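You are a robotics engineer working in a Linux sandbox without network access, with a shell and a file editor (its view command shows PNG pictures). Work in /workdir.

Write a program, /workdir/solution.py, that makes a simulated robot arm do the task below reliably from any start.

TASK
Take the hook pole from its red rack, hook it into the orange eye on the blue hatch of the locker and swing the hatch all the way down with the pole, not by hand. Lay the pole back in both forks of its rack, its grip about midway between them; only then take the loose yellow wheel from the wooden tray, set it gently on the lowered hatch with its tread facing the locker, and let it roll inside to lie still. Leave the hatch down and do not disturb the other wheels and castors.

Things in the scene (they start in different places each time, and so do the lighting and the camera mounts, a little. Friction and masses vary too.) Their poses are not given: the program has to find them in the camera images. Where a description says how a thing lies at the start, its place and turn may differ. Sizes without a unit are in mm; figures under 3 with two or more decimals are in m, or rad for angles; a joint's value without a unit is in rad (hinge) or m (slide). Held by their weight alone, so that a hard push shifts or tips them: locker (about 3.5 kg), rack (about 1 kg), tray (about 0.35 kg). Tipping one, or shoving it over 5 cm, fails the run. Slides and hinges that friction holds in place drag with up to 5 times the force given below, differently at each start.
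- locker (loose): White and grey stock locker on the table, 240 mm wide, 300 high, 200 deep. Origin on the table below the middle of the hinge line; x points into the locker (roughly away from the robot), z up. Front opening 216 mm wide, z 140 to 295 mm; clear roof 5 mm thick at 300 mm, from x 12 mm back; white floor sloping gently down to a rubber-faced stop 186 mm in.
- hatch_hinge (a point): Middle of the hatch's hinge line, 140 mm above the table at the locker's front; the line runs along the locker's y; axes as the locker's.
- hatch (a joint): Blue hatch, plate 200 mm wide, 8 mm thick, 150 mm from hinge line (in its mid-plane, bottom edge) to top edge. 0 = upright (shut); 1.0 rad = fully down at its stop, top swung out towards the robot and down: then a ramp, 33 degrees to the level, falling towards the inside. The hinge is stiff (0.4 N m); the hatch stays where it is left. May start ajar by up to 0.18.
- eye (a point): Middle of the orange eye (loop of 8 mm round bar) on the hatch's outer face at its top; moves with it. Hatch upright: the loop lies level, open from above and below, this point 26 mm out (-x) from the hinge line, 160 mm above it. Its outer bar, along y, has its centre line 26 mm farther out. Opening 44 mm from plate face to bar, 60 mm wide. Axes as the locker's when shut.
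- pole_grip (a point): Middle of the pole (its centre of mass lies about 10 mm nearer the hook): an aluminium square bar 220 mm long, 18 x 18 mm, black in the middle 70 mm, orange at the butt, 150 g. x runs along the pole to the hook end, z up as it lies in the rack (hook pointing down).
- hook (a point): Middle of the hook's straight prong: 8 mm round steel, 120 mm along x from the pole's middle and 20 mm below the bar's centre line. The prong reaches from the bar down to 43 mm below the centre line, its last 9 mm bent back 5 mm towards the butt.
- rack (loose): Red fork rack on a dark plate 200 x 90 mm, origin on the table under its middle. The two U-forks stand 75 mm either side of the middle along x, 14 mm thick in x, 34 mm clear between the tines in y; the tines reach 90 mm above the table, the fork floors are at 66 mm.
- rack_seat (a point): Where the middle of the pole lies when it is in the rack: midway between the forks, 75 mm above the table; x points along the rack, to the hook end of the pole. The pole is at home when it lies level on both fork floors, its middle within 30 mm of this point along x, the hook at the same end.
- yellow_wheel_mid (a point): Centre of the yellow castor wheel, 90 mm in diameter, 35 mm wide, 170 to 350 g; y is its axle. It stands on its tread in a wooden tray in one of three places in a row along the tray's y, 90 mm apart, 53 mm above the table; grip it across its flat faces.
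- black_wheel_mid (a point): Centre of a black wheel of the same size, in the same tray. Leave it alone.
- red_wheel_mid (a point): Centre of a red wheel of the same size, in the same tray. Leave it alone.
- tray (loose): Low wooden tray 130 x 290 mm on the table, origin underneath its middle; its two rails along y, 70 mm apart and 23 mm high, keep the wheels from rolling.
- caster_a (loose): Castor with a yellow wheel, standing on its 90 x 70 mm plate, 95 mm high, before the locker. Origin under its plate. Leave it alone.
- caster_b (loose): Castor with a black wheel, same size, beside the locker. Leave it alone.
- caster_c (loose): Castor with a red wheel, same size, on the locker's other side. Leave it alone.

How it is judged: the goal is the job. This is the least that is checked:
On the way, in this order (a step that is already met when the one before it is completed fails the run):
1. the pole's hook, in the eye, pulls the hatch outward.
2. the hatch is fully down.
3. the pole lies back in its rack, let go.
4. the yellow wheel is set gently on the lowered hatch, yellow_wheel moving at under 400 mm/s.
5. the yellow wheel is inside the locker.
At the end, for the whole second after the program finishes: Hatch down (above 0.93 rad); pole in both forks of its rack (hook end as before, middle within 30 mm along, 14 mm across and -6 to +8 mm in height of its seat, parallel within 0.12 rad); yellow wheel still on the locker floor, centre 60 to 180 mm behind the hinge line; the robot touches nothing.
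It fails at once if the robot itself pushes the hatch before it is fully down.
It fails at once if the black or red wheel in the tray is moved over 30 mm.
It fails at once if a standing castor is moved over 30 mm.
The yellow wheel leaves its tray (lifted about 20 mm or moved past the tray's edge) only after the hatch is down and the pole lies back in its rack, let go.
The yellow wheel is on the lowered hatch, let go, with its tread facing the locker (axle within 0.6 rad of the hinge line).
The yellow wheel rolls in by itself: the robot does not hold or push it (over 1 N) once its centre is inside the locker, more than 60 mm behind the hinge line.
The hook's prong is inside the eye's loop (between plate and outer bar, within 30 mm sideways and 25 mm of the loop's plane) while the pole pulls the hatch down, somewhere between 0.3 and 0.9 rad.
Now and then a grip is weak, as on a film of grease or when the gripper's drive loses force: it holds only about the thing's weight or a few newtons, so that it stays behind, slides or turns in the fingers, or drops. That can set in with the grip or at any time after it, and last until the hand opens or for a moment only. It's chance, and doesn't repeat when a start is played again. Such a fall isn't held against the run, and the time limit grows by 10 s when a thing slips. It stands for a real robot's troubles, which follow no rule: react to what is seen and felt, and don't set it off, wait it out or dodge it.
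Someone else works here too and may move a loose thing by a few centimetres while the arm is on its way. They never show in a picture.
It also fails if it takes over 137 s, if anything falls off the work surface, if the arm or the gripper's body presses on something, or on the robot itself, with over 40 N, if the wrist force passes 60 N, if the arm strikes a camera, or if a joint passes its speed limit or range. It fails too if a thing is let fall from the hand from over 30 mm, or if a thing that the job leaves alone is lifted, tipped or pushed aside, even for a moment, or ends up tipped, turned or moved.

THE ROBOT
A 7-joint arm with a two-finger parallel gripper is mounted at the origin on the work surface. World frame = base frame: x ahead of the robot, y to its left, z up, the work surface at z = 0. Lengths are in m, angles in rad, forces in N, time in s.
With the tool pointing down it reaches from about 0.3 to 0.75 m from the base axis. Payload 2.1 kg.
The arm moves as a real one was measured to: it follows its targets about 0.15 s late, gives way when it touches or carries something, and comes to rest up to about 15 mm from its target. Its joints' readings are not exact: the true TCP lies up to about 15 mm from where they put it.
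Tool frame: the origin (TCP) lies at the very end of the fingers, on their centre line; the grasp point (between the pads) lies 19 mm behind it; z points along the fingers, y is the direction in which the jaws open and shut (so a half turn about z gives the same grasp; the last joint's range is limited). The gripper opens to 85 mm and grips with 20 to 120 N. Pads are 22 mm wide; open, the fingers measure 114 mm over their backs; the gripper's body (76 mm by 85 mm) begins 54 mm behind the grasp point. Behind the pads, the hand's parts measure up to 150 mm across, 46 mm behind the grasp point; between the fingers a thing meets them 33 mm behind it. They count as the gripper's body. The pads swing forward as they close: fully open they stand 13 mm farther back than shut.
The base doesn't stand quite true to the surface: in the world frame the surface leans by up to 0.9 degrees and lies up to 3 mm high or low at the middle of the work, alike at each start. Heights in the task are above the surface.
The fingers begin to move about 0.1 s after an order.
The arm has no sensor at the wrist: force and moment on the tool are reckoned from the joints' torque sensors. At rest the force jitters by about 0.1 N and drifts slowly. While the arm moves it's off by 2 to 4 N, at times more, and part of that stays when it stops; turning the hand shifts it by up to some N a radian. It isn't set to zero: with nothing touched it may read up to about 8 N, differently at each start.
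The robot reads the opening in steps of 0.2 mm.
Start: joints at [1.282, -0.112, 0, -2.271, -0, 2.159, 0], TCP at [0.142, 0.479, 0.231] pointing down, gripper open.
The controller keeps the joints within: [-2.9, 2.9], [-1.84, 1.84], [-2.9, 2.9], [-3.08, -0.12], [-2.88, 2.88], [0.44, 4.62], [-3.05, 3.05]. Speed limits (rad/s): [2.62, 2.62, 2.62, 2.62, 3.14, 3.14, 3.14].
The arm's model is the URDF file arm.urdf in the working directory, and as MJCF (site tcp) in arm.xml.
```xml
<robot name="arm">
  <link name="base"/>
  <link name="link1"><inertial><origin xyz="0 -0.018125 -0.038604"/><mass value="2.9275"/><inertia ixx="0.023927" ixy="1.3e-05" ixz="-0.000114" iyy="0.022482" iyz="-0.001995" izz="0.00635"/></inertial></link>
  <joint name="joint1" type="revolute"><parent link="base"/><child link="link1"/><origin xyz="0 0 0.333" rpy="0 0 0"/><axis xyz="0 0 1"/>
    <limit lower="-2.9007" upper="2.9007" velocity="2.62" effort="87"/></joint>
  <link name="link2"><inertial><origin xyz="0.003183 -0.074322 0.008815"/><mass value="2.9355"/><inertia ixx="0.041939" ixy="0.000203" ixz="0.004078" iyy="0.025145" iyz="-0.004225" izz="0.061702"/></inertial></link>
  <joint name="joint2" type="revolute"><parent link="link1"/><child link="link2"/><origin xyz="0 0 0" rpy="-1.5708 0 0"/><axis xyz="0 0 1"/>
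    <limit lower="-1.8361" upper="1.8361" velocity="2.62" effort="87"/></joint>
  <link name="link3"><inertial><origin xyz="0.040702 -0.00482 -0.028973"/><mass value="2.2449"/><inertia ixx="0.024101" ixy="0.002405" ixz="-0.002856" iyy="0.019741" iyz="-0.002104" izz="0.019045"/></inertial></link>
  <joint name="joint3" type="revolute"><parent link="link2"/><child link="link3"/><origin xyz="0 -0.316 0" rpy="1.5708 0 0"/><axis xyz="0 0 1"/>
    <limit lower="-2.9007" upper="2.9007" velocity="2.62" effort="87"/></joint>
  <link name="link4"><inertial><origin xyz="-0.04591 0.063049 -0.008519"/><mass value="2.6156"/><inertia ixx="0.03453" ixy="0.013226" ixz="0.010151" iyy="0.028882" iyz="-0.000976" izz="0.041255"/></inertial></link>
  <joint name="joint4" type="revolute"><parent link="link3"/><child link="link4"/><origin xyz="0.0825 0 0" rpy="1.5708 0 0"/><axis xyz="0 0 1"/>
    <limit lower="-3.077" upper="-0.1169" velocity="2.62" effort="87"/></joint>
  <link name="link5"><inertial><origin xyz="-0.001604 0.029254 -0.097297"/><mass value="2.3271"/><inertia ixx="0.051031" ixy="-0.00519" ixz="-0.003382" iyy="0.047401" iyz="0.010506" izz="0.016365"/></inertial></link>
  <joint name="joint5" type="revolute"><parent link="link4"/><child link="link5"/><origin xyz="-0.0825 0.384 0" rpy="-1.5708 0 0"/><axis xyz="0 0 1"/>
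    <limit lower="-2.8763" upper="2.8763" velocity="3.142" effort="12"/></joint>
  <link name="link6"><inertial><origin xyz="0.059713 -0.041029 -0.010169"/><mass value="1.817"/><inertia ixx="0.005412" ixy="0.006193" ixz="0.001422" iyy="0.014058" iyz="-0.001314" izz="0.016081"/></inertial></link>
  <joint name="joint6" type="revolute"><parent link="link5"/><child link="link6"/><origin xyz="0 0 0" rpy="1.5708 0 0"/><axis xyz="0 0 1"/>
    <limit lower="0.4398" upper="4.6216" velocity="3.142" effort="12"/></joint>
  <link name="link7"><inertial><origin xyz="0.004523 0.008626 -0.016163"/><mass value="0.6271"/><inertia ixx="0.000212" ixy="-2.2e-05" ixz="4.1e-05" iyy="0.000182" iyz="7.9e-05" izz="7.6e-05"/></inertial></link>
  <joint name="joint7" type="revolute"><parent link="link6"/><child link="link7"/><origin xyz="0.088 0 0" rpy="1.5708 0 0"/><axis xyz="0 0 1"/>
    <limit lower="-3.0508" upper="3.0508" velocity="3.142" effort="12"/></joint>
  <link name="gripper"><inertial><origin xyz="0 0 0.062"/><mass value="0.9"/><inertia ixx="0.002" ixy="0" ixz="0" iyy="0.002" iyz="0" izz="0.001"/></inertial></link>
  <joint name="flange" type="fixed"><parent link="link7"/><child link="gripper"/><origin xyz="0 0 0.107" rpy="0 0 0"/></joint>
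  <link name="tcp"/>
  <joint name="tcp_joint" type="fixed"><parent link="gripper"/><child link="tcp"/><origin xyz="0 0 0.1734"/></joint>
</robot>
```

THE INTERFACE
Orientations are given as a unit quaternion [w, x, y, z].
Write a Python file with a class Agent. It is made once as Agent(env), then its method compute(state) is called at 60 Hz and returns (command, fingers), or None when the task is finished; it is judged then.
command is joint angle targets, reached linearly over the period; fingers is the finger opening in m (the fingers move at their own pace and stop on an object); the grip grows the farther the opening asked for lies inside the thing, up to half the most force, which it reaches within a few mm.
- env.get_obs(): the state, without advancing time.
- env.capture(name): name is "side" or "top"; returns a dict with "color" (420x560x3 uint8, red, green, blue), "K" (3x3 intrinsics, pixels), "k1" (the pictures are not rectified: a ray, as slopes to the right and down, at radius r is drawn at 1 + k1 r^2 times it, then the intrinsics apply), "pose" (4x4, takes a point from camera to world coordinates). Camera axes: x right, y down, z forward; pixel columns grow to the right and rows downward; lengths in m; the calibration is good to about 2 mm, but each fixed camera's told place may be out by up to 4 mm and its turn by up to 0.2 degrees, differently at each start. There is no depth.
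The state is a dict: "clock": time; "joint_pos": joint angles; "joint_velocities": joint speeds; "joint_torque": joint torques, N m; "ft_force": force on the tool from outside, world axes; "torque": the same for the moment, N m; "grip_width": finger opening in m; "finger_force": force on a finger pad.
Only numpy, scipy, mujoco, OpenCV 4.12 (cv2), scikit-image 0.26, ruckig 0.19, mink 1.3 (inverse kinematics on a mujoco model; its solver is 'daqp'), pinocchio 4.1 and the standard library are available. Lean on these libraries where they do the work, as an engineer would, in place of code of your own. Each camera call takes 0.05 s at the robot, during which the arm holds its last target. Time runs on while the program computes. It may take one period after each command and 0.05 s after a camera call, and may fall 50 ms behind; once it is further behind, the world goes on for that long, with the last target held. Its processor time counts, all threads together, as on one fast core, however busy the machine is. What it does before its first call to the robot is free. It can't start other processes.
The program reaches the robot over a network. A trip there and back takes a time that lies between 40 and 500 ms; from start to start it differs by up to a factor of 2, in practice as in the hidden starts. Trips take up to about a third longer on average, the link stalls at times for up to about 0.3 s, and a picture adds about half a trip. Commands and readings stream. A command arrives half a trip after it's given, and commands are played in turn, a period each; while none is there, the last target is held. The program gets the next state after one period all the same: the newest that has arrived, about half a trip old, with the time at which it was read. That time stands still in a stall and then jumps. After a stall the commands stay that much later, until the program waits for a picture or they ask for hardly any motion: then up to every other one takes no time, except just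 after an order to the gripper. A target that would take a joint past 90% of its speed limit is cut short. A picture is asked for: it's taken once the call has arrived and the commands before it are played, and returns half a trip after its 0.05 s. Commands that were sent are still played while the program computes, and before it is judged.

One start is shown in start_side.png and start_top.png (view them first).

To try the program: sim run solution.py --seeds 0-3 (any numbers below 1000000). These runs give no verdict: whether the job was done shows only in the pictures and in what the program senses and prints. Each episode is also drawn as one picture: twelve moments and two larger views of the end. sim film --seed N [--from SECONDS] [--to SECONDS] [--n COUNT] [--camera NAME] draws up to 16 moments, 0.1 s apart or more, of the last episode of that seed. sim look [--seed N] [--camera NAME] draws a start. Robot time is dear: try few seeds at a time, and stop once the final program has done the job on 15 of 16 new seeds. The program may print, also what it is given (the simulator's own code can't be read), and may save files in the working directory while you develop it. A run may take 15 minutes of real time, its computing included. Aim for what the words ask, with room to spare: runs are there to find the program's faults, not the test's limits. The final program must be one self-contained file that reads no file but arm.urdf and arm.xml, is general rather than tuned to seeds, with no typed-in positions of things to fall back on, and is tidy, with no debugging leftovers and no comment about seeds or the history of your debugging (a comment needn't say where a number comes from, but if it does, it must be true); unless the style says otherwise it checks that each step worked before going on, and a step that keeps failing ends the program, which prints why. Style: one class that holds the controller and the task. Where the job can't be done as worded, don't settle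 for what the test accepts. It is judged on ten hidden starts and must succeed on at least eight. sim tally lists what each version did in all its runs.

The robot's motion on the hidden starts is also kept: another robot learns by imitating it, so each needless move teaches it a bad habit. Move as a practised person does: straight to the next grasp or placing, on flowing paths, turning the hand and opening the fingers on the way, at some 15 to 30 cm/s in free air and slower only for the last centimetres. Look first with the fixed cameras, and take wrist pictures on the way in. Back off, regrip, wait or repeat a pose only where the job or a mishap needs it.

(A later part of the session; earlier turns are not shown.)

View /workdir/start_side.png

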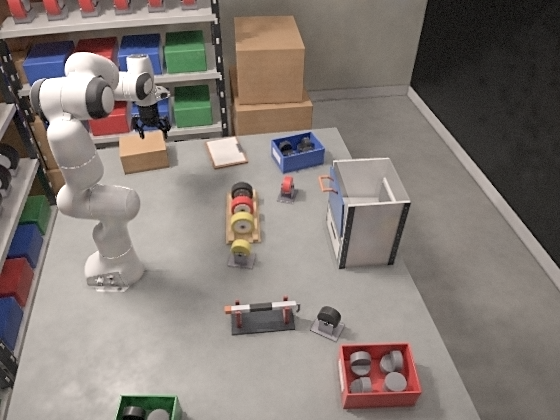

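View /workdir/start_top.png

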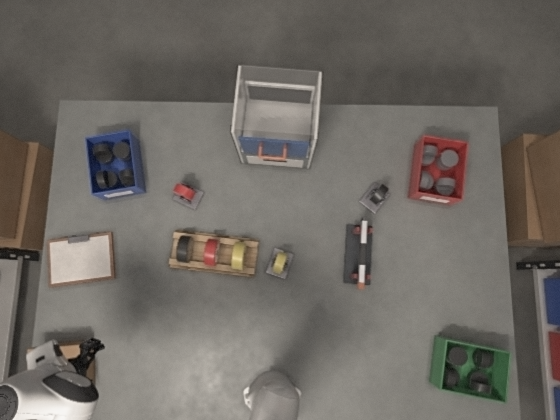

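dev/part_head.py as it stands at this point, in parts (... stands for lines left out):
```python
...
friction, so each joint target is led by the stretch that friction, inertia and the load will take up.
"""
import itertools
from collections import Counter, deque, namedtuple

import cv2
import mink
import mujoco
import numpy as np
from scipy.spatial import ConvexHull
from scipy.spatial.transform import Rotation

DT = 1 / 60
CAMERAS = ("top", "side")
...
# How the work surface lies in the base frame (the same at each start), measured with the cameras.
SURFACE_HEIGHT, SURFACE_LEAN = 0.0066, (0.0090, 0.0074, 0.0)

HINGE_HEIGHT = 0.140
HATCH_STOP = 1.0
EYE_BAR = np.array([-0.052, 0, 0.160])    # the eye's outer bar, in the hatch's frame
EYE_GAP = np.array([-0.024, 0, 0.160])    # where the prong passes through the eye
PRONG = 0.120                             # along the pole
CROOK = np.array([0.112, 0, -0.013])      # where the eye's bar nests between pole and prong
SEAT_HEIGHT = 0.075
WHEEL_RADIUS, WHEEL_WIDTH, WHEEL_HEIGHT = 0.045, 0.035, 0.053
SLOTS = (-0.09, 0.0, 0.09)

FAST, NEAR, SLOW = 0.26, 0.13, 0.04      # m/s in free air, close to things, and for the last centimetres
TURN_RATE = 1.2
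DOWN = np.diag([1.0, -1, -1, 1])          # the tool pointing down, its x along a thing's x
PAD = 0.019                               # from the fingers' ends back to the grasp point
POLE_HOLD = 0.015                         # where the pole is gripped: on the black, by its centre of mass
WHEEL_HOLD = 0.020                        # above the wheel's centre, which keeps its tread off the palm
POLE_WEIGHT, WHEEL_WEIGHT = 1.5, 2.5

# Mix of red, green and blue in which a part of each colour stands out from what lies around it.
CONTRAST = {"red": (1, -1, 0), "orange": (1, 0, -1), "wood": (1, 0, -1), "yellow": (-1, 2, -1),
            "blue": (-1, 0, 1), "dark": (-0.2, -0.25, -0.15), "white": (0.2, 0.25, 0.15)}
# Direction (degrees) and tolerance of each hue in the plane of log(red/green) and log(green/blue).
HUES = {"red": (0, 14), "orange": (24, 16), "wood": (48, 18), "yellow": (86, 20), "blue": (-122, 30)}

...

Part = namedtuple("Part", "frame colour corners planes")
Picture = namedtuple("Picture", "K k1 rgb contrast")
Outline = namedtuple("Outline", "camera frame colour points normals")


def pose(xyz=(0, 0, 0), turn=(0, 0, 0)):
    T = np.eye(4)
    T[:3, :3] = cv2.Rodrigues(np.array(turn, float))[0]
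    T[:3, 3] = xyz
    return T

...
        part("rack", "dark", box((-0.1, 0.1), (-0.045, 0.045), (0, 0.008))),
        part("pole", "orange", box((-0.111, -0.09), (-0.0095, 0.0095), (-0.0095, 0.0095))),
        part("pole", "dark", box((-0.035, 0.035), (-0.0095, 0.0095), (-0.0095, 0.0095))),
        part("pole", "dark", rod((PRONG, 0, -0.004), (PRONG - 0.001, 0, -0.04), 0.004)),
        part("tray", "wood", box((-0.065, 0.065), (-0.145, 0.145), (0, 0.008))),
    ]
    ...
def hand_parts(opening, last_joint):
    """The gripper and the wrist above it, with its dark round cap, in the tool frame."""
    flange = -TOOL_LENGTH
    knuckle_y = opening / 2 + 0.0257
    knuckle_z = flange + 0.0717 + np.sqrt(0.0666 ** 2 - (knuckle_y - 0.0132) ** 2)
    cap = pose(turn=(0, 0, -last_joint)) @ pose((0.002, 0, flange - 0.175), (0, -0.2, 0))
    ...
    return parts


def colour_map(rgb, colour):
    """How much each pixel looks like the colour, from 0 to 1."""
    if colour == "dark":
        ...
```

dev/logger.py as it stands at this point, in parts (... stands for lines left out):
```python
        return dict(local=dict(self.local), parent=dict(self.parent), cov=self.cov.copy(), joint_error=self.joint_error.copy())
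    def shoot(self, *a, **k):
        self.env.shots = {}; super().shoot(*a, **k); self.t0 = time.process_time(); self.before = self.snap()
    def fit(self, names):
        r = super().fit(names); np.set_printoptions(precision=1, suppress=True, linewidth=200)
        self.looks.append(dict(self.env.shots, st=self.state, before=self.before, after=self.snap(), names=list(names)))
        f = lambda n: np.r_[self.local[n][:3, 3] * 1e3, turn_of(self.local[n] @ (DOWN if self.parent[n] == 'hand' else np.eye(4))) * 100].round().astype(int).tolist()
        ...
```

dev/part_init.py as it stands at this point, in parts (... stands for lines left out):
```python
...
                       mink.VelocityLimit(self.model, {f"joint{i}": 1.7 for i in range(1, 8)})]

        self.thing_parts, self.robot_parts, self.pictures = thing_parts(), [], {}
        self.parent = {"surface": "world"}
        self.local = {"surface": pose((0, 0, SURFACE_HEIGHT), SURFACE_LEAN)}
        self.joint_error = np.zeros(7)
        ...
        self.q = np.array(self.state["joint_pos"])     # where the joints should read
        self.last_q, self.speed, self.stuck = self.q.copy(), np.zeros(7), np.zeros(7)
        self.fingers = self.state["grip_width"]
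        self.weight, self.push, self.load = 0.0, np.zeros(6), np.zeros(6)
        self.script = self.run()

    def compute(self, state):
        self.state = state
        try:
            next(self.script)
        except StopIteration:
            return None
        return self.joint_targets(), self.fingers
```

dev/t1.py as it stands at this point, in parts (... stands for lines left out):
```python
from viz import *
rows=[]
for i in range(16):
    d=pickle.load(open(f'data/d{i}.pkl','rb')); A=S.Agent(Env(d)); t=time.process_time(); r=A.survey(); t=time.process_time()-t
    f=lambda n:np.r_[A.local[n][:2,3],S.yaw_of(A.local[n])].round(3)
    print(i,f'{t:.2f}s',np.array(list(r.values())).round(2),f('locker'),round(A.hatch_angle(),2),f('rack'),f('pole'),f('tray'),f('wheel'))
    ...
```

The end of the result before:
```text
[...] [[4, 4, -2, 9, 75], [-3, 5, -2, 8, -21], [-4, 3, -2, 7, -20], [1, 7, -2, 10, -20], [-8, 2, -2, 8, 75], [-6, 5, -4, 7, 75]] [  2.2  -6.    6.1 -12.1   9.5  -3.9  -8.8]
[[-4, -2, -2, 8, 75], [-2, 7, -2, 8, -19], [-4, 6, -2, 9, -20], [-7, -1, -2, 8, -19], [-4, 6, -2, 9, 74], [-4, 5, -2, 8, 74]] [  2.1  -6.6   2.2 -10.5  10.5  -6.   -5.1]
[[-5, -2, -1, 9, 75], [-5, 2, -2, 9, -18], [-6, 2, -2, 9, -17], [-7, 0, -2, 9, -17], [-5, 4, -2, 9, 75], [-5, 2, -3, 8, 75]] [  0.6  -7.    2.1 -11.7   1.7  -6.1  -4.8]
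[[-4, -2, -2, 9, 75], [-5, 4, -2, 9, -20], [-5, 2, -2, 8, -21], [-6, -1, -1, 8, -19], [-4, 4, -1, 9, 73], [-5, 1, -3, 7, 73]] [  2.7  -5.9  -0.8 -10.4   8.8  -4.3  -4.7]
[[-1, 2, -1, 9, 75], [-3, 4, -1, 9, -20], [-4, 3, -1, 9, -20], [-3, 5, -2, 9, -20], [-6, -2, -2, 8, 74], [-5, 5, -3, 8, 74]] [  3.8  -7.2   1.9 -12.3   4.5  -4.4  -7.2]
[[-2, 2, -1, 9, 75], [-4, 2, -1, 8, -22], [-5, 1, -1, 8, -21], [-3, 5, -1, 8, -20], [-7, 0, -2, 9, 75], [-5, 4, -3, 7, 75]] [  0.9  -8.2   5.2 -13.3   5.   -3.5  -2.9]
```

```bash
cd /workdir; cat > dev/sub.py <<'E'
def sub(f,*pairs):
    s=open(f).read()
    for a,b in pairs:
        assert a in s,a
        s=s.replace(a,b)
    open(f,'w').write(s)
def cut(f,a,b,new):
    s=open(f).read(); i=s.index(a); j=s.index(b,i) if b else len(s)
    open(f,'w').write(s[:i]+new+s[j:])
E
python - <<'E'
import sys; sys.path.insert(0,'dev')
from sub import *
H='dev/part_head.py'
cut(H,'    knuckle_y =','def colour_map','''    tip = np.sqrt(0.057 ** 2 - (opening / 2 - 0.005) ** 2) - 0.058
    cap = pose(turn=(0, 0, -last_joint)) @ pose((0.002, 0, flange - 0.175), (0, -0.21, 0))
    body = np.r_[rod((0, 0, flange), (0, 0, flange + 0.042), 0.036, 16),
                 box((-0.013, 0.013), (-0.03, 0.03), (flange + 0.07,))]
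    parts = [
        part("hand", "dark", apply(cap, rod((0, 0, -0.002), (0, 0, 0), 0.0335, 24))),
        part("hand", "dark", body),
        part("hand", None, rod((0, 0, flange - 0.16), (0, 0, flange), 0.043, 12)),
        part("hand", None, rod((0.02, 0.02, flange - 0.03), (0.065, 0.065, flange - 0.03), 0.032)),
    ]
    for s in (-1, 1):
        pad = s * opening / 2
        linkage = np.r_[box((-0.017, 0.017), (s * 0.008, s * 0.04), (flange + 0.066,)),
                        box((-0.01, 0.01), (s * (0.044 + 0.33 * opening),), (flange + 0.095 - 0.45 * opening,)),
                        box((-0.011, 0.011), (pad + s * 0.014, pad + s * 0.029), (tip - 0.043,))]
        finger = box((-0.0095, 0.0095), (pad, pad + s * 0.008), (tip - 0.04, tip))
        parts += [part("hand", "dark", linkage), part("hand", "dark", finger)]
    return parts


''')
cut(H,'HINGE_HEIGHT =','# Mix of red','''HINGE_HEIGHT = 0.140
HATCH_STOP, HATCH_DOWN = 1.0, 0.945
EYE_BAR = np.array([-0.052, 0, 0.160])    # the eye's outer bar, in the hatch's frame
CROOK = np.array([0.112, 0, -0.013])      # where that bar nests between pole and prong, in the pole's frame
SEAT_HEIGHT = 0.075
WHEEL_RADIUS, WHEEL_WIDTH, WHEEL_HEIGHT = 0.045, 0.035, 0.053
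SLOTS = (-0.09, 0.0, 0.09)
CLUTTER_HEIGHT = 0.10                     # rack, wheels and castors all stay below this
WIDTH = {"pole": 0.018, "wheel": WHEEL_WIDTH}
WEIGHT = {"pole": 1.5, "wheel": 2.5}

FAST, NEAR, SLOW = 0.26, 0.13, 0.04       # m/s in free air, close to things, and for the last centimetre
TURN_RATE = 1.2
CLEARANCE = 0.035
DOWN = np.diag([1.0, -1, -1, 1])          # the tool pointing down, its x along a thing's x
LEAN = 0.2                                # the hand leans back by this much, away from the hatch
PAD = 0.019                               # from the fingers' ends back to the grasp point
POLE_HOLD = 0.010                         # the pole is gripped at its centre of mass
WHEEL_HOLD = 0.023                        # the wheel above its centre, which keeps its tread off the palm
TRIES = 4

''')
sub(H,('''        part("pole", "dark", rod((PRONG, 0, -0.004), (PRONG - 0.001, 0, -0.04), 0.004)),''','''        part("hook", "dark", rod((0.12, 0, -0.004), (0.119, 0, -0.04), 0.004)),'''),
('''"camera frame colour points normals")
''','''"camera frame colour points normals")
Leg = namedtuple("Leg", "pose speed push", defaults=[np.zeros(6)])


class Mishap(Exception):
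    """A step did not work; the message says why."""
'''),
('''def grid(''','''def backed(T, distance):
    """A tool pose drawn back along its fingers."""
    return T @ pose((0, 0, -distance))


def grid('''),
('''def box(''','''def slides(reach, step, turn, turn_step):
    """A grid of moves over a level surface, as rows of shift and turn."""
    return grid(span(reach, step), span(reach, step), [0], [0], [0], span(turn, turn_step))


def box('''))

S='dev/part_see.py'
cut(S,'    def attach(','    def loosen','')
cut(S,'    def hatch_angle','    # ------------------------------------------------------------------ seeing','''    def hatch_angle(self):
        return -turn_of(self.local["hatch"])[1]

    def hatch_at(self, angle):
        return self.world("locker") @ pose((0, 0, HINGE_HEIGHT), (0, -angle, 0))

    def hook_roll(self):
        """How far the prong is turned about the pole from pointing down: a number of quarter turns, in rad."""
        return turn_of(self.local["hook"])[0]

    def grip_point(self):
        """The grasp point in the pole's frame."""
        return apply(between(self.world("pole"), self.world("hand")), (0, 0, -PAD))

    def pole_is_home(self):
        T = between(self.world("rack") @ pose((0, 0, SEAT_HEIGHT)), self.world("pole"))
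        return (self.parent["pole"] != "hand" and abs(self.hook_roll()) < 0.1
                and np.all(np.abs(T[:3, 3]) < (0.022, 0.012, 0.006)) and np.linalg.norm(turn_of(T)[1:]) < 0.11)

''')
sub(S,('def fit(self, names):','def fit(self, names, coarse=(5, 3.5)):'),('((5, 3.5), (2.5, 2, 2))','(coarse, (2.5, 2, 2))'),
('in (*self.local, "hand")}\n                info','in (*self.local, "hand")}\n                info'),
('''            groups = {}
            for o in self.outlines(names):
                groups.setdefault(o[:3], []).append(o)
            outlines = [Outline(*key, np.concatenate([o.points for o in group]), np.concatenate([o.normals for o in group]))
                        for key, group in groups.items()]
''','''            outlines = self.outlines(names)
'''),
('''            for i in np.unique(owners[seen]):
                mine = seen & (owners == i)
                found.append(Outline(camera, parts[i].frame, parts[i].colour, points[mine], normals[mine]))
''','''            for frame, colour in sorted({(parts[i].frame, parts[i].colour) for i in np.unique(owners[seen])}):
                mine = seen & (frames[owners] == frame) & (colours[owners] == colour)
                found.append(Outline(camera, frame, colour, points[mine], normals[mine]))
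'''),
('''        colours = np.array([p.colour for p in parts] + [None])
''','''        frames, colours = np.array([p.frame for p in parts]), np.array([p.colour for p in parts] + [None])
'''))
cut(S,'    def search(',None,'''    def carried_by(self, *names):
        return [frame for frame in (*self.local, "hand") if set(names) & set(self.lineage(frame))]

    def search(self, name, moves, reluctance=0.0):
        """Of the given moves of a frame (rows of shift and turn), make the one that best matches the pictures.

        A move must beat staying put by the share given as reluctance. Returns the move and its score."""
        moves = np.r_[np.zeros((1, 6)), moves]
        T = self.world(name)
        turns = Rotation.from_rotvec(moves[:, 3:]).as_matrix().transpose(0, 2, 1)
        score = np.zeros(len(moves))
        for o in self.outlines(self.carried_by(name)):
            picture, camera = self.pictures[o.camera], self.local[o.camera]
            stride = 1 + len(o.points) // 24
            points = apply(self.world(o.frame), o.points[::stride])
            depth = (points - camera[:3, 3]) @ camera[:3, 2:3]
            outward = o.normals[::stride] @ camera[:3, :2].T * 1.5 * depth / picture.K[0, 0]
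            probes = apply(np.linalg.inv(T), np.r_[points - outward, points + outward])
            pixels = self.project(o.camera, apply(T, probes @ turns + moves[:, None, :3]))
            inside, outside = np.split(sample(cv2.GaussianBlur(picture.contrast[o.colour], (0, 0), 0.8), pixels), 2, axis=1)
            score += np.sqrt(stride) * np.tanh((inside - outside) / 0.2).sum(1)
        best = score.argmax() if score.max() > score[0] + reluctance * abs(score[0]) else 0
        self.local[name] = self.local[name] @ pose(*moves[best].reshape(2, 3))
        return moves[best], score[best]

    def choose(self, name, starts, moves):
        """Search about each of several poses of a frame and keep the best."""
        results = []
        for start in starts:
            self.local[name] = start
            results.append((self.search(name, moves)[1], self.local[name]))
        self.local[name] = max(results, key=lambda result: result[0])[1]

    def shows(self, name, colour):
        """How well the pictures show a colour just inside a thing's outline, from 0 to 1."""
        values = [sample(colour_map(self.pictures[o.camera].rgb, colour),
                         self.project(o.camera, apply(self.world(name), o.points)) - 2 * o.normals)
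                  for o in self.outlines([name]) if o.colour == colour]
        return np.concatenate(values).mean() if values else 0.0

    def on_level(self, pixels, height):
        """The points at a height over the surface that pixels of the top picture show, in the surface's frame."""
        surface = self.local["surface"]
        eye, rays = between(surface, self.local["top"])[:3, 3], self.rays("top", pixels) @ surface[:3, :3]
        return eye + rays * (height - eye[2]) / rays[:, 2:]

    def points_in(self, colour, heights):
        """Where the top picture's pixels of a colour would lie at each of some heights."""
        rows, columns = np.nonzero(colour_map(self.pictures["top"].rgb[::2, ::2], colour) > 0.4)
        if not len(rows):
            raise Mishap(f"nothing {colour} is in sight")
        pixels = 2.0 * np.c_[columns, rows][::1 + len(rows) // 1500]
        return np.concatenate([self.on_level(pixels, height) for height in heights])

    def spot(self, marks, anchors, yaws, pitches=(0,), cameras=("top",)):
        """Find a thing by its marks, (colour, point, weight) each, trying the first mark at every anchor.

        Returns the best pose in the surface's frame, and its score."""
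        if not len(anchors):
            raise Mishap("the thing looked for is not in sight")
        turns = Rotation.from_euler("ZY", grid(yaws, pitches))
        score = 0
        for camera in cameras:
            maps = {colour: colour_map(self.pictures[camera].rgb, colour) for colour in {mark[0] for mark in marks}}
            for colour, point, weight in marks:
                points = anchors[:, None] + turns.apply(np.subtract(point, marks[0][1]))
                score = score + weight * sample(maps[colour], self.project(camera, apply(self.local["surface"], points)))
        i, k = np.unravel_index(score.argmax(), score.shape)
        return pose(anchors[i] - turns[k].apply(marks[0][1]), turns[k].as_rotvec()), score[i, k]

    def spot_upright(self, marks, yaws):
        return self.spot(marks, self.points_in(marks[0][0], [marks[0][1][2]]), yaws)

    def spot_locker(self):
        ajar = pose((0, 0, HINGE_HEIGHT), (0, -0.09, 0))
        marks = [("orange", apply(ajar, (x, y, 0.16)), 1) for x, y in
                 [(-0.052, 0), (-0.052, -0.02), (-0.052, 0.02), (-0.035, -0.034), (-0.035, 0.034)]]
        marks += [("blue", apply(ajar, (0, y, 0.135)), 1) for y in (-0.09, -0.06, 0, 0.06, 0.09)]
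        self.put("locker", "surface", self.spot_upright(marks, span(1.0, 0.05))[0], (0.01, 0.01, 0, 0, 0, 0.05))
        self.put("hatch", "locker", ajar, (0, 0, 0, 0, 0.1, 0))

    def spot_rack(self):
        marks = [("orange", (-0.1, 0, 0.084), 3)]
        marks += [("red", (x, y, 0.085), 1) for x in (-0.075, 0.075) for y in (-0.022, 0.022)]
        marks += [("dark", (x, 0, 0.084), 1) for x in (-0.02, 0, 0.02)]
        marks += [(colour, (x, 0, 0.084), -1) for x in (-0.055, 0.055, 0.09) for colour in ("dark", "red", "wood")]
        self.put("rack", "surface", self.spot_upright(marks, span(np.pi, 0.07))[0], (0.01, 0.01, 0, 0, 0, 0.05))
        self.put("pole", "rack", pose((0, 0, SEAT_HEIGHT)), (0.01, 0.005, 0, 0, 0, 0.03))
        self.parent["hook"], self.local["hook"] = "pole", np.eye(4)

    def spot_tray(self):
        trays = []
        for slot in SLOTS[1:]:
            marks = [("yellow", (x, slot, 0.095), 2) for x in (0, -0.02, 0.02)]
            marks += [("wood", (x, y, 0.02), 1) for x in (-0.05, 0.05) for y in (-0.135, -0.045, 0.045, 0.135)]
            trays.append((*self.spot_upright(marks, span(np.pi, 0.07)), slot))
        tray, _, slot = max(trays, key=lambda candidate: candidate[1])
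        self.put("tray", "surface", tray, (0.01, 0.01, 0, 0, 0, 0.05))
        tops = {y: self.project("top", apply(self.world("tray"), [(0, y, 0.095)])) for y in SLOTS if y != slot}
        black, red = sorted(tops, key=lambda y: sample(self.pictures["top"].contrast["red"], tops[y])[0])
        for name, y in (("wheel", slot), ("red wheel", red), ("black wheel", black)):
            self.put(name, "tray", pose((0, y, WHEEL_HEIGHT)), (0.002, 0.005, 0, 0, 0, 0.03))
        yellow = self.points_in("yellow", [0.085])
        self.other_yellow = yellow[np.linalg.norm(yellow - apply(tray, (0, slot, 0.085)), axis=1) > 0.065]

    def spot_loose_pole(self):
        """Find the pole wherever it lies or hangs, and which way its prong points."""
        anchors = self.points_in("orange", np.arange(0.012, 0.2, 0.012))
        from_side = sample(colour_map(self.pictures["side"].rgb, "orange"),
                           self.project("side", apply(self.local["surface"], anchors))[:, None])[:, 0]
        anchors = anchors[np.argsort(-from_side - 0.3 * (anchors[:, 2] < 0.02))[:250]]
        marks = [("orange", (-0.1, 0, 0), 3)] + [("dark", (x, 0, 0), 1) for x in (-0.025, 0, 0.025)]
        marks += [(colour, (x, 0, 0), -0.7) for x in (-0.06, 0.055, 0.09) for colour in ("dark", "red", "wood")]
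        T = self.spot(marks, anchors, span(np.pi, 0.1), span(1.2, 0.12), CAMERAS)[0]
        lying = [T, pose((*T[:2, 3], 0.009), (0, 0, yaw_of(T)))]
        hanging = self.local["locker"] @ pose(apply(self.local["hatch"], EYE_BAR), (0, -np.pi / 2, 0)) @ pose(-CROOK)
        self.put("pole", "surface", T, (0.01, 0.01, 0.01, 0, 0.1, 0.1))
        self.local["hook"] = np.eye(4)
        self.choose("pole", lying + [hanging @ pose((0, y, 0)) for y in (-0.016, 0, 0.016)],
                    grid(span(0.01, 0.005), span(0.01, 0.005), span(0.015, 0.005), [0], span(0.16, 0.08), span(0.08, 0.08)))
        self.fit(["pole"])
        if self.local["pole"][2, 0] < 0.7:
            rolls = (1, -1, 2) if apply(self.local["pole"], CROOK)[2] < 0.018 else (0, 1, -1, 2)
            self.choose("hook", [pose(turn=(k * np.pi / 2, 0, 0)) for k in rolls], np.zeros((0, 6)))

    def spot_loose_wheel(self):
        """Find the wheel standing on its tread, leaving out whatever else was yellow at the start."""
        anchors = self.points_in("yellow", [0.09])
        if len(self.other_yellow):
            anchors = anchors[cdist(anchors, self.other_yellow).min(1) > 0.035]
        marks = [("yellow", (WHEEL_RADIUS * np.sin(a), y, WHEEL_RADIUS * np.cos(a)), 1)
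                 for a in (0, -0.5, 0.5, -1, 1) for y in (0, -0.01, 0.01)]
        self.put("wheel", "surface", self.spot(marks, anchors, span(np.pi / 2, 0.1))[0], (0.01, 0.01, 0.005, 0, 0, 0.1))
        self.search("wheel", slides(0.012, 0.004, 0.3, 0.1))
        self.fit(["wheel"])

    def wheel_in_locker(self):
        """The middle of the yellow seen through the locker's roof, in the locker's frame, or None."""
        points = apply(np.linalg.inv(self.local["locker"]), self.points_in("yellow", [0.19]))
        points = points[(points[:, 0] > -0.02) & (points[:, 0] < 0.21) & (np.abs(points[:, 1]) < 0.12)]
        return points.mean(0) if len(points) >= 8 else None

    def follow(self, name):
        """Catch up with a thing that may have been slid over the surface since the last look."""
        move = self.search(name, slides(0.056, 0.007, 0.24, 0.08), reluctance=0.03)[0]
        if move.any():
            move = move + self.search(name, slides(0.006, 0.003, 0.06, 0.02))[0]
        self.loosen(name, np.abs(move) + (0.003, 0.003, 0, 0, 0, 0.015))

    def follow_hatch(self):
        self.choose("hatch", [pose((0, 0, HINGE_HEIGHT), (0, -angle, 0)) for angle in (0.1, 0.38, 0.66, 0.94)],
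                    grid([0], [0], [0], [0], span(0.14, 0.02), [0]))
        self.loosen("hatch", (0, 0, 0, 0, 0.03, 0))

    def follow_held_pole(self):
        """Catch up with a pole that may have slid or turned between the pads."""
        for slide, pitch in ((np.arange(-0.126, 0.04, 0.007), span(1.5, 0.1)), (span(0.006, 0.003), span(0.08, 0.02))):
            pivot = self.grip_point()
            options = grid(slide, [0], span(0.008, 0.008), [0], pitch, [0])
            shifts = pivot - Rotation.from_rotvec(options[:, 3:]).apply(pivot + options[:, :3])
            if not self.search("pole", np.c_[shifts, options[:, 3:]], reluctance=0.15)[0].any():
                break
        self.loosen("pole", (0.003, 0, 0.003, 0, 0.04, 0))

    def follow_held_wheel(self):
        self.search("wheel", grid(span(0.024, 0.004), [0], span(0.024, 0.004), [0], [0], [0]), reluctance=0.15)
        self.loosen("wheel", (0.003, 0, 0.003, 0, 0, 0))

''')
sub(H,("from scipy.spatial import ConvexHull\n","from scipy.spatial import ConvexHull\nfrom scipy.spatial.distance import cdist\n"),("Counter, deque, namedtuple","Counter, deque, namedtuple"))

I='dev/part_init.py'
sub(I,('''        self.weight, self.push, self.load = 0.0, np.zeros(6), np.zeros(6)
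''','''        self.weight, self.push, self.load = 0.0, np.zeros(6), np.zeros(6)
        self.start = self.planned()

        self.way_out = []                              # legs that take the hand clear of where it is
        self.held = self.lost = self.taken_from = None
        self.surveyed = self.hooked = self.needs_regrip = self.wheel_released = self.done = False
        self.pulls = 0
'''),('''        self.parent = {''','''        self.other_yellow = np.zeros((0, 3))
        self.parent = {'''))
M='dev/part_move.py'
cut(M,'    def move(',None,'''    def path(self, legs):
        """Tool positions, turns and pushes, one per period, flowing through the legs with rounded corners."""
        start = self.planned()
        knots, times = [np.r_[start[:3, 3], 0, 0, 0, self.push]], [0.0]
        for leg in legs:
            knots.append(np.r_[leg.pose[:3, 3], cv2.Rodrigues(start[:3, :3].T @ leg.pose[:3, :3])[0].ravel(), leg.push])
            distance, angle = np.linalg.norm((knots[-1] - knots[-2])[:6].reshape(2, 3), axis=1)
            times.append(times[-1] + max(distance / leg.speed, angle / TURN_RATE, 1e-6))
        window = np.hanning(41)
        ticks = np.arange(4 - len(window), times[-1] / DT + len(window) - 2) * DT
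        path = np.transpose([np.convolve(np.interp(ticks, times, column), window / window.sum(), "valid")
                             for column in np.transpose(knots)])
        return path[:, :3], start[:3, :3] @ Rotation.from_rotvec(path[:, 3:6]).as_matrix(), path[:, 6:]

    def move(self, *legs):
        for position, turn, self.push in zip(*self.path(legs)):
            T = pose(position)
            T[:3, :3] = turn
            self.steer(T)
            if np.linalg.norm(self.planned()[:3, 3] - position) > 0.03:
                raise Mishap("the arm cannot follow its path")
            yield

    def bulk(self):
        """Balls (centre, radius) that cover the hand and what it holds, in the tool frame."""
        half = (WIDTH[self.held] if self.held else self.fingers) / 2
        balls = [(0, 0, z, 0.047) for z in np.arange(-0.33, -0.1, 0.044)] + [(0.05, 0.05, -0.2, 0.04)]
        balls += [(0, s * (half + out), z, r) for s in (-1, 1) for out, z, r in ((0.004, -0.015, 0.016), (0.014, -0.06, 0.025))]
        if self.held == "pole":
            balls += [(*apply(self.local["pole"], (x, 0, 0)), 0.013) for x in np.linspace(-0.1, 0.115, 9)]
            balls += [(*apply(self.local["pole"] @ self.local["hook"], (0.118, 0, -0.036)), 0.008)]
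        if self.held == "wheel":
            balls += [(*self.local["wheel"][:3, 3], 0.047)]
        return np.array(balls)

    def travel(self, goal):
        """Leave by the way out and go to a tool pose by the shortest of a few routes that keeps clear."""
        way_out, self.way_out = self.way_out, []
        start, balls = way_out[-1].pose if way_out else self.planned(), self.bulk()
        obstacles = [(np.linalg.inv(self.world(name)), np.array(low), np.array(high)) for name, low, high in (
            ("surface", (-2, -2, 0), (2, 2, CLUTTER_HEIGHT)), ("locker", (0, -0.122, 0), (0.2, 0.122, 0.305)),
            ("hatch", (-0.004, -0.1, 0), (0.004, 0.1, 0.15)), ("hatch", (-0.056, -0.038, 0.14), (0, 0.038, 0.164)))]

        def intrusion(legs):
            positions, turns = (a[::4] for a in self.path(way_out + legs)[:2])
            first = np.linalg.norm(positions - start[:3, 3], axis=1).argmin()
            positions, turns = positions[first:], turns[first:]
            centres = positions[:, None] + balls[:, :3] @ turns.transpose(0, 2, 1)
            gone, left = (np.linalg.norm(positions - positions[end], axis=1) for end in (0, -1))
            worst = 0.0
            for to_box, low, high in obstacles:
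                points = apply(to_box, centres)
                gap = (np.linalg.norm(points - np.clip(points, low, high), axis=2) - balls[:, 3]).min(1)
                wanted = np.minimum(CLEARANCE, np.minimum(gap[0] + 0.2 * gone, gap[-1] + 0.2 * left) - 0.004)
                worst = max(worst, (wanted - gap).max())
            return worst

        def vias(here, there):
            towards = np.r_[(there - here)[:3, 3], turn_of(between(here, there))]
            return [shifted(here @ pose(turn=share * towards[3:]), share * towards[:3] + (0, 0, up) - back * outward)
                    for share in (0.02, 0.25) for up in (0, 0.05, 0.12) for back in (0, 0.06, 0.14)]

        def length(route):
            return np.linalg.norm(np.diff([T[:3, 3] for T in (start, *route, goal)], axis=0), axis=1).sum()

        outward = self.world("locker")[:3, 0]
        best, lowest = None, np.inf
        for route in sorted(itertools.product(vias(start, goal), vias(goal, start)), key=length):
            if length(route) >= lowest:
                break
            legs = [Leg(T, FAST) for T in (*route, goal)]
            cost = length(route) + 15 * intrusion(legs)
            if cost < lowest:
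                best, lowest = legs, cost
        yield from self.move(*way_out, *best)

    def wait(self, seconds):
        for _ in range(round(seconds / DT)):
            yield

    def until(self, condition, seconds):
        """Hold still until the readings, which come late, meet a condition; returns whether they did."""
        for _ in range(round(seconds / DT)):
            if condition():
                return True
            yield
        return False

    def brake(self):
        speed, self.push = self.speed.copy(), np.zeros(6)
        for share in np.linspace(1, 0, 15):
            self.q = self.q + share * speed * DT
            yield

    def has_arrived(self, tolerance=0.009):
        return np.linalg.norm((self.world("hand") - self.planned())[:3, 3]) < tolerance

    def hand_for(self, T):
        """The tool pose that brings the held thing to pose T."""
        return T @ np.linalg.inv(self.local[self.held])

    def grip(self, name, grasp):
        """Go in along the fingers to a grasp pose and close on the thing."""
        self.way_out = [Leg(backed(grasp, 0.08), NEAR)]
        yield from self.move(Leg(backed(grasp, 0.055), NEAR), Leg(backed(grasp, 0.01), NEAR), Leg(grasp, SLOW))
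        if not (yield from self.until(self.has_arrived, 1.2)):
            raise Mishap(f"something is in the way of the fingers at the {name}")
        opening, self.fingers = self.fingers, 0.0
        yield from self.until(lambda: self.state["finger_force"] > 25 or self.state["grip_width"] < 0.005, 1.8)
        if abs(self.state["grip_width"] - WIDTH[name]) > 0.005 or self.state["finger_force"] < 15:
            self.fingers = opening
            yield from self.until(lambda: self.state["grip_width"] > opening - 0.005, 1.8)
            raise Mishap(f"the fingers got no firm hold of the {name}")
        T = between(self.world("hand"), self.world(name))
        pitch = np.arctan2(-T[2, 0], T[0, 0]) if name == "pole" else 0.0
        self.taken_from = (self.parent[name], self.local[name], self.world(name)[:3, 3])
        self.put(name, "hand", pose((T[0, 3], 0, T[2, 3]), (0, pitch, 0)) @ DOWN, (0.003, 0.0005, 0.003, 0.01, 0, 0.005))
        self.held, self.weight = name, WEIGHT[name]

    def let_go(self, opening, parent, T, sigma):
        self.put(self.held, parent, T, sigma)
        self.held, self.weight, self.fingers, self.hooked = None, 0.0, opening, False

''')
E
cat > dev/part_task.py <<'E'
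    # ------------------------------------------------------------------ the task

    def run(self):
        failures = Counter()
        while not self.done:
            step = self.next_step()
            try:
                for _ in step():
                    yield
                    self.check_hold()
            except Mishap as mishap:
                failures[step] += 1
                print(f"{self.state['clock']:.1f} s, {step.__name__}: {mishap}")
                yield from self.brake()
                if failures[step] == TRIES:
                    print(f"Stopping: {step.__name__} failed {TRIES} times, last because {mishap}.")
                    return
        print("Done: the hatch is down, the pole is in its rack and the wheel lies still in the locker.")

    def next_step(self):
        if not self.surveyed:
            return self.survey
        if self.lost:
            return self.find_lost
        hatch_down = self.hatch_angle() > HATCH_DOWN
        if self.held == "pole":
            if self.hooked and self.grip_point()[0] < -0.045 and self.hatch_angle() < 0.55:
                return self.hang_pole
            if hatch_down or self.needs_regrip or abs(self.hook_roll()) > 0.1:
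                return self.rack_pole
            return self.pull_hatch if self.hooked else self.reach_eye
        if self.held == "wheel":
            return self.roll_wheel
        if not (hatch_down and self.pole_is_home()):
            return self.take_pole
        return self.watch_wheel if self.wheel_released else self.take_wheel

    def check_hold(self):
        """Notice a thing that has left the fingers: it stayed behind if the hand has barely left, else it is lost."""
        name = self.held
        if name and self.state["grip_width"] < WIDTH[name] - 0.009:
            parent, T, place = self.taken_from
            if np.linalg.norm(self.world(name)[:3, 3] - place) > 0.12:
                self.lost = name
            self.let_go(0.06, parent, T, (0.005, 0.005, 0.002, 0, 0, 0.03))
            here = self.planned()
            self.way_out = [Leg(shifted(here, (0, 0, max(0.2 - here[2, 3], 0.03))), NEAR)] if self.lost else []
            raise Mishap(f"the {name} slipped out of the fingers")

    def look(self, cameras=CAMERAS):
        yield from self.wait(0.25)
        self.shoot(cameras)
        self.check_hold()
        self.loosen("hand", [0.001] * 7)
        if self.held == "pole":
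            self.follow_held_pole()
        elif self.held == "wheel":
            self.follow_held_wheel()

    def refit(self, *names):
        """Fit the named things, the hand and all they carry; each named thing must be in sight."""
        found = self.fit(self.carried_by("hand", *names))
        for name in names:
            if found[name] < 0.3:
                raise Mishap(f"the {name} cannot be made out")
        return found

    def survey(self):
        self.shoot()
        self.spot_locker()
        self.spot_rack()
        self.spot_tray()
        self.search("locker", slides(0.02, 0.004, 0.12, 0.04))
        self.search("hatch", grid([0], [0], [0], [0], span(0.12, 0.02), [0]))
        self.search("rack", slides(0.012, 0.004, 0.12, 0.04))
        self.search("tray", slides(0.02, 0.005, 0.16, 0.04))
        found = self.fit(self.carried_by("locker", "rack", "tray"))
        for name in ("locker", "rack", "pole", "tray"):
            if found[name] < 0.35:
                raise Mishap(f"the {name} cannot be made out")
        self.surveyed = True
        yield

    def take_pole(self):
        def grasp():
            pole = self.world("pole")
            lean = min(LEAN, 1.15 - np.arcsin(pole[2, 0]))
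            T = pole @ pose((POLE_HOLD, 0, 0), (0, -lean, 0)) @ DOWN @ pose((0, 0, PAD))
            over_surface = between(self.world("surface"), T)[2, 3]
            return shifted(T, (0, 0, max(0.007 - over_surface, 0)))

        self.fingers = 0.06
        yield from self.travel(backed(grasp(), 0.085))
        yield from self.look()
        self.fit(["hand"], coarse=(9, 6, 4))
        if self.parent["pole"] == "rack":
            self.follow("rack")
            self.search("pole", grid(span(0.04, 0.004), span(0.008, 0.004), [0], [0], [0], span(0.08, 0.04)), 0.1)
        self.loosen("pole", (0.003, 0.002, 0, 0, 0, 0.01))
        found = self.fit(self.carried_by("hand", "pole", "rack"))
        if found["pole"] < 0.4:
            self.lost = "pole"
            raise Mishap("the pole is not where it was")
        yield from self.grip("pole", grasp())
        self.needs_regrip, self.pulls = False, 0
        lifted = shifted(self.planned(), (0, 0, 0.02))
        self.way_out = [Leg(lifted, NEAR), Leg(backed(lifted, max(0.075, 0.16 - lifted[2, 3])), FAST)]

    def in_eye(self, angle, free=False, lift=0.0):
        """Tool pose with the pole level and the eye's bar in its crook, or with the prong free in the eye's gap."""
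        T = self.world("locker")
        ahead = 0.02 - 0.009 * angle if free else 0.0
        T[:3, 3] = apply(self.hatch_at(angle), EYE_BAR) + T[:3, :3] @ ((ahead, 0, lift) - CROOK)
        return self.hand_for(T)

    def reach_eye(self):
        yield from self.travel(self.in_eye(self.hatch_angle(), free=True, lift=0.06))
        yield from self.look(["side"])
        self.follow("locker")
        self.loosen("hatch", (0, 0, 0, 0, 0.01, 0))
        self.refit("locker")
        if abs(self.grip_point()[0] - POLE_HOLD) > 0.025 or abs(turn_of(self.local["pole"] @ DOWN)[1]) > 0.6:
            self.needs_regrip = True
            raise Mishap("the pole has slipped in the fingers")
        angle = self.hatch_angle()
        yield from self.pull_hatch([Leg(self.in_eye(angle, free=True, lift=0.042), NEAR),
                                    Leg(self.in_eye(angle, free=True, lift=0.004), 0.1)])

    def pull_hatch(self, way_in=()):
        """Draw the eye along its arc to just past the stop, leaning on it harder each time it falls short."""
        legs, locker = [*way_in, Leg(self.in_eye(self.hatch_angle()), 0.06)], self.world("locker")
        strength = 3.0 + 3.0 * min(self.pulls, 2)
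        for angle in np.linspace(self.hatch_angle(), HATCH_STOP + 0.04, 12)[1:]:
            T, bar = self.in_eye(angle), apply(self.hatch_at(angle), EYE_BAR)
            along_arc = np.cross(bar - apply(locker, (0, 0, HINGE_HEIGHT)), locker[:3, 1]) / np.linalg.norm(EYE_BAR)
            force = strength * along_arc - 1.0 * locker[:3, 0]
            legs.append(Leg(T, 0.1, np.r_[force, np.cross(bar - T[:3, 3], force)]))
        self.pulls += 1
        yield from self.move(*legs)
        yield from self.wait(0.15)
        yield from self.look(["side"])
        self.follow_hatch()
        self.loosen("locker", (0.004, 0.003, 0, 0, 0, 0.015))
        self.refit("locker")

        angle = self.hatch_angle()
        crook = apply(between(self.world("hatch"), self.world("pole")), CROOK)
        self.hooked = np.linalg.norm((crook - EYE_BAR)[::2]) < 0.02
        if self.hooked:
            self.way_out = [Leg(self.in_eye(angle, free=True, lift=lift), speed)
                            for lift, speed in ((0.012, 0.06), (0.04, 0.1), (0.085, NEAR))]
        else:
            self.way_out = [Leg(shifted(self.planned(), -0.04 * locker[:3, 0]), NEAR)]
            self.follow("locker")
            self.refit("locker")
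        if angle < HATCH_DOWN:
            self.needs_regrip = self.pulls >= 3 or abs(self.grip_point()[0] - POLE_HOLD) > 0.05
            raise Mishap(f"the hatch stands at {angle:.2f} rad" + ("" if self.hooked else " and the hook is not in the eye"))

    def hang_pole(self):
        """The pole has slid too far through the fingers to be carried: leave it hanging in the eye, to grip it anew."""
        bar, pole = apply(self.world("hatch"), EYE_BAR), self.world("pole")
        pivot = pose(bar, (0, 0, yaw_of(pole)))
        swing = 1.35 - np.arcsin(pole[2, 0])
        hand = between(pivot, self.world("hand"))
        yield from self.move(*[Leg(pivot @ pose(turn=(0, -a, 0)) @ hand, NEAR) for a in np.linspace(0, swing, 6)])
        self.let_go(0.06, "world", self.world("pole"), np.zeros(6))
        yield from self.wait(0.4)
        self.way_out, self.lost = [Leg(backed(self.planned(), 0.1), NEAR)], "pole"

    def rack_pole(self):
        """Lay the pole in the forks. One that was picked up on its side is rolled, to drop onto its next face."""
        roll = np.sign(self.hook_roll()) * 0.98 * (abs(self.hook_roll()) > 0.1)

        def seat(lift):
            grip = self.grip_point()[0]
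            clear_of_fork = np.clip(grip, -0.045, 0.045) - grip if abs(grip) < 0.075 else 0.0
            return self.hand_for(self.world("rack") @ pose((clear_of_fork, 0, SEAT_HEIGHT + lift + 0.004 * abs(roll)), (-roll, 0, 0)))

        self.hooked = False
        yield from self.travel(seat(0.075))
        yield from self.look()
        self.follow("rack")
        self.follow_hatch()
        self.refit("rack", "locker")
        if self.hatch_angle() < HATCH_DOWN and not (self.needs_regrip or roll):
            raise Mishap("the hatch has come up again")
        self.way_out = [Leg(seat(0.075), NEAR)]
        yield from self.move(Leg(seat(0.045), NEAR), Leg(seat(0.016), NEAR), Leg(seat(-0.002), SLOW))
        self.weight = 0.0
        if not (yield from self.until(self.has_arrived, 1.2)):
            self.weight = WEIGHT["pole"]
            raise Mishap("the pole does not go down into the forks")
        along = between(self.world("rack"), self.world("pole"))[0, 3]
        self.let_go(0.045 if roll else 0.075, "rack", pose((along, 0, SEAT_HEIGHT)), (0.005, 0.005, 0.002, 0, 0.02, 0.04))
        self.local["hook"] = pose(turn=(self.hook_roll() - np.sign(roll) * np.pi / 2, 0, 0))
        yield from self.wait(0.25)
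        self.way_out = [Leg(backed(self.planned(), 0.03), NEAR), Leg(backed(self.planned(), 0.09), FAST)]

    def take_wheel(self):
        def grasp():
            wheel = self.world("wheel")
            facing = (yaw_of(wheel) + np.pi / 2) % np.pi - np.pi / 2
            return pose(wheel[:3, 3], (0, 0, facing)) @ pose(turn=(0, -LEAN, 0)) @ DOWN @ pose((0, 0, PAD - WHEEL_HOLD))

        self.fingers = 0.075
        yield from self.travel(backed(grasp(), 0.08))
        yield from self.look()
        if self.parent["wheel"] == "tray":
            self.follow("tray")
        self.search("wheel", grid([0], span(0.04, 0.004), [0], [0], [0], [0]), reluctance=0.15)
        self.loosen("wheel", (0.001, 0.003, 0, 0, 0, 0.01))
        self.follow("locker")
        self.loosen("hatch", (0, 0, 0, 0, 0.02, 0))
        found = self.fit(self.carried_by("hand", "tray", "wheel", "rack", "locker"))
        if found["pole"] < 0.4:
            self.follow("rack")
            if self.fit(self.carried_by("rack"))["pole"] < 0.4:
                self.lost = "pole"
        if self.lost or not self.pole_is_home():
            raise Mishap("the pole is not at home in its rack")
        if self.hatch_angle() < HATCH_DOWN:
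            raise Mishap("the hatch has come up again")
        if self.shows("wheel", "yellow") < 0.25:
            self.lost = "wheel"
            raise Mishap("the wheel is not where it was")
        yield from self.grip("wheel", grasp())
        self.way_out = [Leg(shifted(self.planned(), (0, 0, 0.02)), NEAR), Leg(shifted(self.planned(), (-0.01, 0, 0.12)), FAST)]

    def roll_wheel(self):
        def on_ramp(up, back=0.0):
            locker = self.world("locker")
            T = locker @ pose(turn=(0, -0.35, 0)) @ DOWN
            centre = apply(self.world("hatch"), (0.004 + WHEEL_RADIUS, 0, 0.07)) + locker[:3, :3] @ (-back, 0, up)
            T[:3, 3] = centre - T[:3, :3] @ self.local["wheel"][:3, 3]
            return T

        def is_supported():
            lifts.append(self.state["ft_force"][2] - hanging)
            return self.has_arrived(0.012) and np.mean(lifts) > 2.5

        yield from self.travel(on_ramp(0.075, 0.06))
        yield from self.look(["side"])
        self.follow("locker")
        self.refit("locker")
        hanging, lifts = self.state["ft_force"][2], deque([0.0] * 8, maxlen=8)
        self.way_out = [Leg(on_ramp(0.075, 0.06), NEAR)]
        yield from self.move(Leg(on_ramp(0.014, 0.005), NEAR), Leg(on_ramp(-0.006), SLOW))
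        self.weight = 0.0
        if not (yield from self.until(is_supported, 1.0)):
            yield from self.look(["side"])
            self.follow("locker")
            self.refit("locker")
            gap, across, along = between(self.world("hatch"), self.world("wheel"))[:3, 3] - (0.004 + WHEEL_RADIUS, 0, 0)
            if gap > 0.003 or abs(across) > 0.05 or not 0.045 < along < 0.125:
                self.weight = WEIGHT["wheel"]
                raise Mishap("the wheel does not stand on the hatch")
        self.let_go(0.085, "locker", pose((0.14, 0, 0.175)), np.zeros(6))
        self.wheel_released = True
        yield from self.wait(0.5)
        here, outward = self.planned(), -self.world("locker")[:3, 0]
        yield from self.move(Leg(backed(here, 0.05), NEAR), Leg(shifted(here, 0.13 * outward + (0, 0, 0.07)), FAST))
        self.way_out = []

    def watch_wheel(self):
        """Watch through the roof until the wheel lies still."""
        places = deque(maxlen=3)
        for _ in range(10):
            yield from self.look(["top"])
            places.append(self.wheel_in_locker())
            if places[-1] is None:
                self.lost, self.wheel_released = "wheel", False
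                raise Mishap("the wheel is not in the locker")
            if len(places) == 3 and np.ptp(places, axis=0).max() < 0.003:
                break
        else:
            raise Mishap("the wheel does not come to rest")
        if places[-1][0] < 0.06:
            raise Mishap("the wheel has stopped short, just inside the locker")
        self.done = True

    def find_lost(self):
        """Swing the arm out of the cameras' way and look for what was dropped."""
        side = 1 if self.planned()[1, 3] > 0 else -1
        aside = pose(self.start[:3, 3] * (1, side, 1), (0, 0, side * 0.6)) @ DOWN
        if np.linalg.norm((self.planned() - aside)[:3, 3]) > 0.02:
            yield from self.travel(aside)
        yield from self.look()
        for name in ("locker", "rack", "tray"):
            self.follow(name)
        self.follow_hatch()
        self.fit(["locker", "hatch", "rack", "tray"])
        if self.lost == "pole":
            self.spot_loose_pole()
            if self.fit(["pole"])["pole"] < 0.4:
                raise Mishap("the pole cannot be found")
        elif self.wheel_in_locker() is not None:
            print("The wheel has got into the locker without being set down on the hatch.")
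            self.wheel_released = True
        else:
            self.spot_loose_wheel()
            if self.shows("wheel", "yellow") < 0.4:
                raise Mishap("the wheel is not seen standing on its tread; lying flat, it is wider than the fingers open")
        self.lost = None
E
python - <<'E'
import sys; sys.path.insert(0,'/workdir/dev')
from sub import *
sub('dev/logger.py',("def fit(self, names):\n        r = super().fit(names)","def fit(self, names, **k):\n        r = super().fit(names, **k)"))
E
sh dev/build.sh
cat > dev/plan.py <<'E'
# offline: transfers for all saved starts, with an ideal arm
from viz import *
import itertools
from solution import *
for i in range(16):
    d=pickle.load(open(f'data/d{i}.pkl','rb')); A=S.Agent(Env(d)); t=time.process_time(); list(A.survey()); out=[f'{time.process_time()-t:.2f}']
    def look(c=None):
        return; yield
    A.look=look; A.follow=lambda n:0; A.follow_hatch=lambda:A.local.__setitem__('hatch',pose((0,0,.14),(0,-1,0))); A.fit=lambda n,**k:{x:1 for x in n}; A.shows=lambda *a:1
    A.wheel_in_locker=lambda:np.array([.14,0,0])
    tr=A.travel; qs=[]
    def travel(g):
        t=time.process_time(); gen=tr(g); next(gen); t=time.process_time()-t; yield; n=0; c=9; P=[]
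        for _ in gen:
            n+=1; T=A.planned(); b=A.bulk(); P.append(T[:3,3])
            for name,lo,hi in (("locker",(0,-.122,0),(.2,.122,.305)),("hatch",(-.004,-.1,0),(.004,.1,.15))):
                p=apply(between(A.world(name),T),b[:,:3]); c=min(c,(np.linalg.norm(p-np.clip(p,lo,hi),axis=1)-b[:,3]).min())
            yield
        out.append(f'[cpu {t:.2f} {n/60:.1f}s clr {c*1e3:3.0f}]')
    A.travel=travel; st=dict(d['st'])
    while True:
        st['joint_pos']=A.q.copy(); w=WIDTH['pole'] if A.hatch_angle()<.9 or A.held=='pole' else .035
        st['grip_width']=max(A.fingers,w); st['finger_force']=60*(A.fingers==0); st['clock']+=DT; st['ft_force']=np.array([0,0,5.*(A.weight==0)])
        r=A.compute(st)
        if r is None: break
        qs.append(r[0])
    print(i,*out,f"T {st['clock']:.0f} vmax {np.abs(np.diff(qs,axis=0)).max()*60:.2f}")
E
OMP_NUM_THREADS=1 python dev/plan.py | grep -v Done
```

```text
0 0.47 [cpu 0.01 4.0s clr 275] [cpu 0.05 2.7s clr  38] [cpu 0.02 3.1s clr   8] [cpu 0.01 4.2s clr  91] [cpu 0.03 3.1s clr  29] T 29 vmax 1.28
1 0.96 [cpu 0.01 1.7s clr 294] [cpu 0.04 2.7s clr  39] [cpu 0.01 2.8s clr   8] [cpu 0.01 3.5s clr 125] [cpu 0.04 2.7s clr  29] T 25 vmax 1.45
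2 0.62 [cpu 0.01 4.0s clr 325] [cpu 0.06 3.2s clr  40] [cpu 0.02 3.6s clr   8] [cpu 0.02 3.6s clr  97] [cpu 0.09 2.4s clr  29] T 28 vmax 46.60
3 0.61 [cpu 0.01 2.4s clr 174] [cpu 0.03 2.4s clr  40] [cpu 0.02 2.6s clr   8] [cpu 0.01 2.5s clr  70] [cpu 0.05 2.5s clr  29] T 24 vmax 1.47
4 0.66 [cpu 0.02 1.6s clr 422] [cpu 0.08 3.5s clr  35] [cpu 0.03 3.6s clr   8] [cpu 0.02 3.2s clr 186] [cpu 0.06 2.4s clr  29] T 26 vmax 1.39
5 0.63 [cpu 0.01 1.9s clr 367] [cpu 0.13 2.8s clr  34] [cpu 0.01 2.7s clr   8] [cpu 0.02 3.5s clr 134] [cpu 0.03 2.8s clr  29] T 25 vmax 1.39
6 0.61 [cpu 0.01 3.5s clr 287] [cpu 0.04 2.4s clr  37] [cpu 0.01 2.5s clr   8] [cpu 0.02 3.2s clr 197] [cpu 0.09 3.2s clr  29] T 26 vmax 44.79
7 0.69 [cpu 0.02 3.8s clr 253] [cpu 0.11 2.8s clr  38] [cpu 0.04 3.0s clr   8] [cpu 0.02 3.2s clr 125] [cpu 0.09 2.7s clr  29] T 27 vmax 1.46
8 0.80 [cpu 0.01 2.1s clr 163] [cpu 0.10 2.2s clr  38] [cpu 0.15 2.9s clr   8] [cpu 0.03 3.3s clr  52] [cpu 0.07 3.2s clr  29] T 25 vmax 1.31
9 0.71 [cpu 0.02 3.7s clr 140] [cpu 0.12 2.2s clr  39] [cpu 0.12 2.5s clr   8] [cpu 0.02 3.0s clr  33] [cpu 0.11 3.2s clr  29] T 26 vmax 1.69
10 0.74 [cpu 0.02 1.8s clr 327] [cpu 0.09 2.8s clr  41] [cpu 0.01 2.9s clr   8] [cpu 0.02 3.4s clr 196] [cpu 0.10 3.0s clr  29] T 26 vmax 1.30
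11 1.08 [cpu 0.02 1.6s clr 377] [cpu 0.08 3.3s clr  36] [cpu 0.03 3.4s clr   8] [cpu 0.03 3.4s clr 163] [cpu 0.11 2.5s clr  29] T 26 vmax 1.41
12 0.89 [cpu 0.02 1.9s clr 191] [cpu 0.12 2.6s clr  35] [cpu 0.05 2.8s clr   8] [cpu 0.01 3.6s clr  92] [cpu 0.09 3.1s clr  29] T 26 vmax 1.85
13 0.92 [cpu 0.02 3.8s clr 247] [cpu 0.09 3.2s clr  38] [cpu 0.04 3.5s clr   8] [cpu 0.01 3.4s clr 109] [cpu 0.09 2.4s clr  29] T 28 vmax 1.52
14 0.93 [cpu 0.02 3.3s clr 277] [cpu 0.06 2.5s clr  40] [cpu 0.04 2.7s clr   8] [cpu 0.03 2.3s clr  72] [cpu 0.15 2.3s clr  29] T 25 vmax 37.64
15 1.15 [cpu 0.02 2.0s clr 207] [cpu 0.07 2.4s clr  40] [cpu 0.04 2.6s clr   8] [cpu 0.02 3.2s clr  67] [cpu 0.03 2.7s clr  29] T 25 vmax 1.60
```

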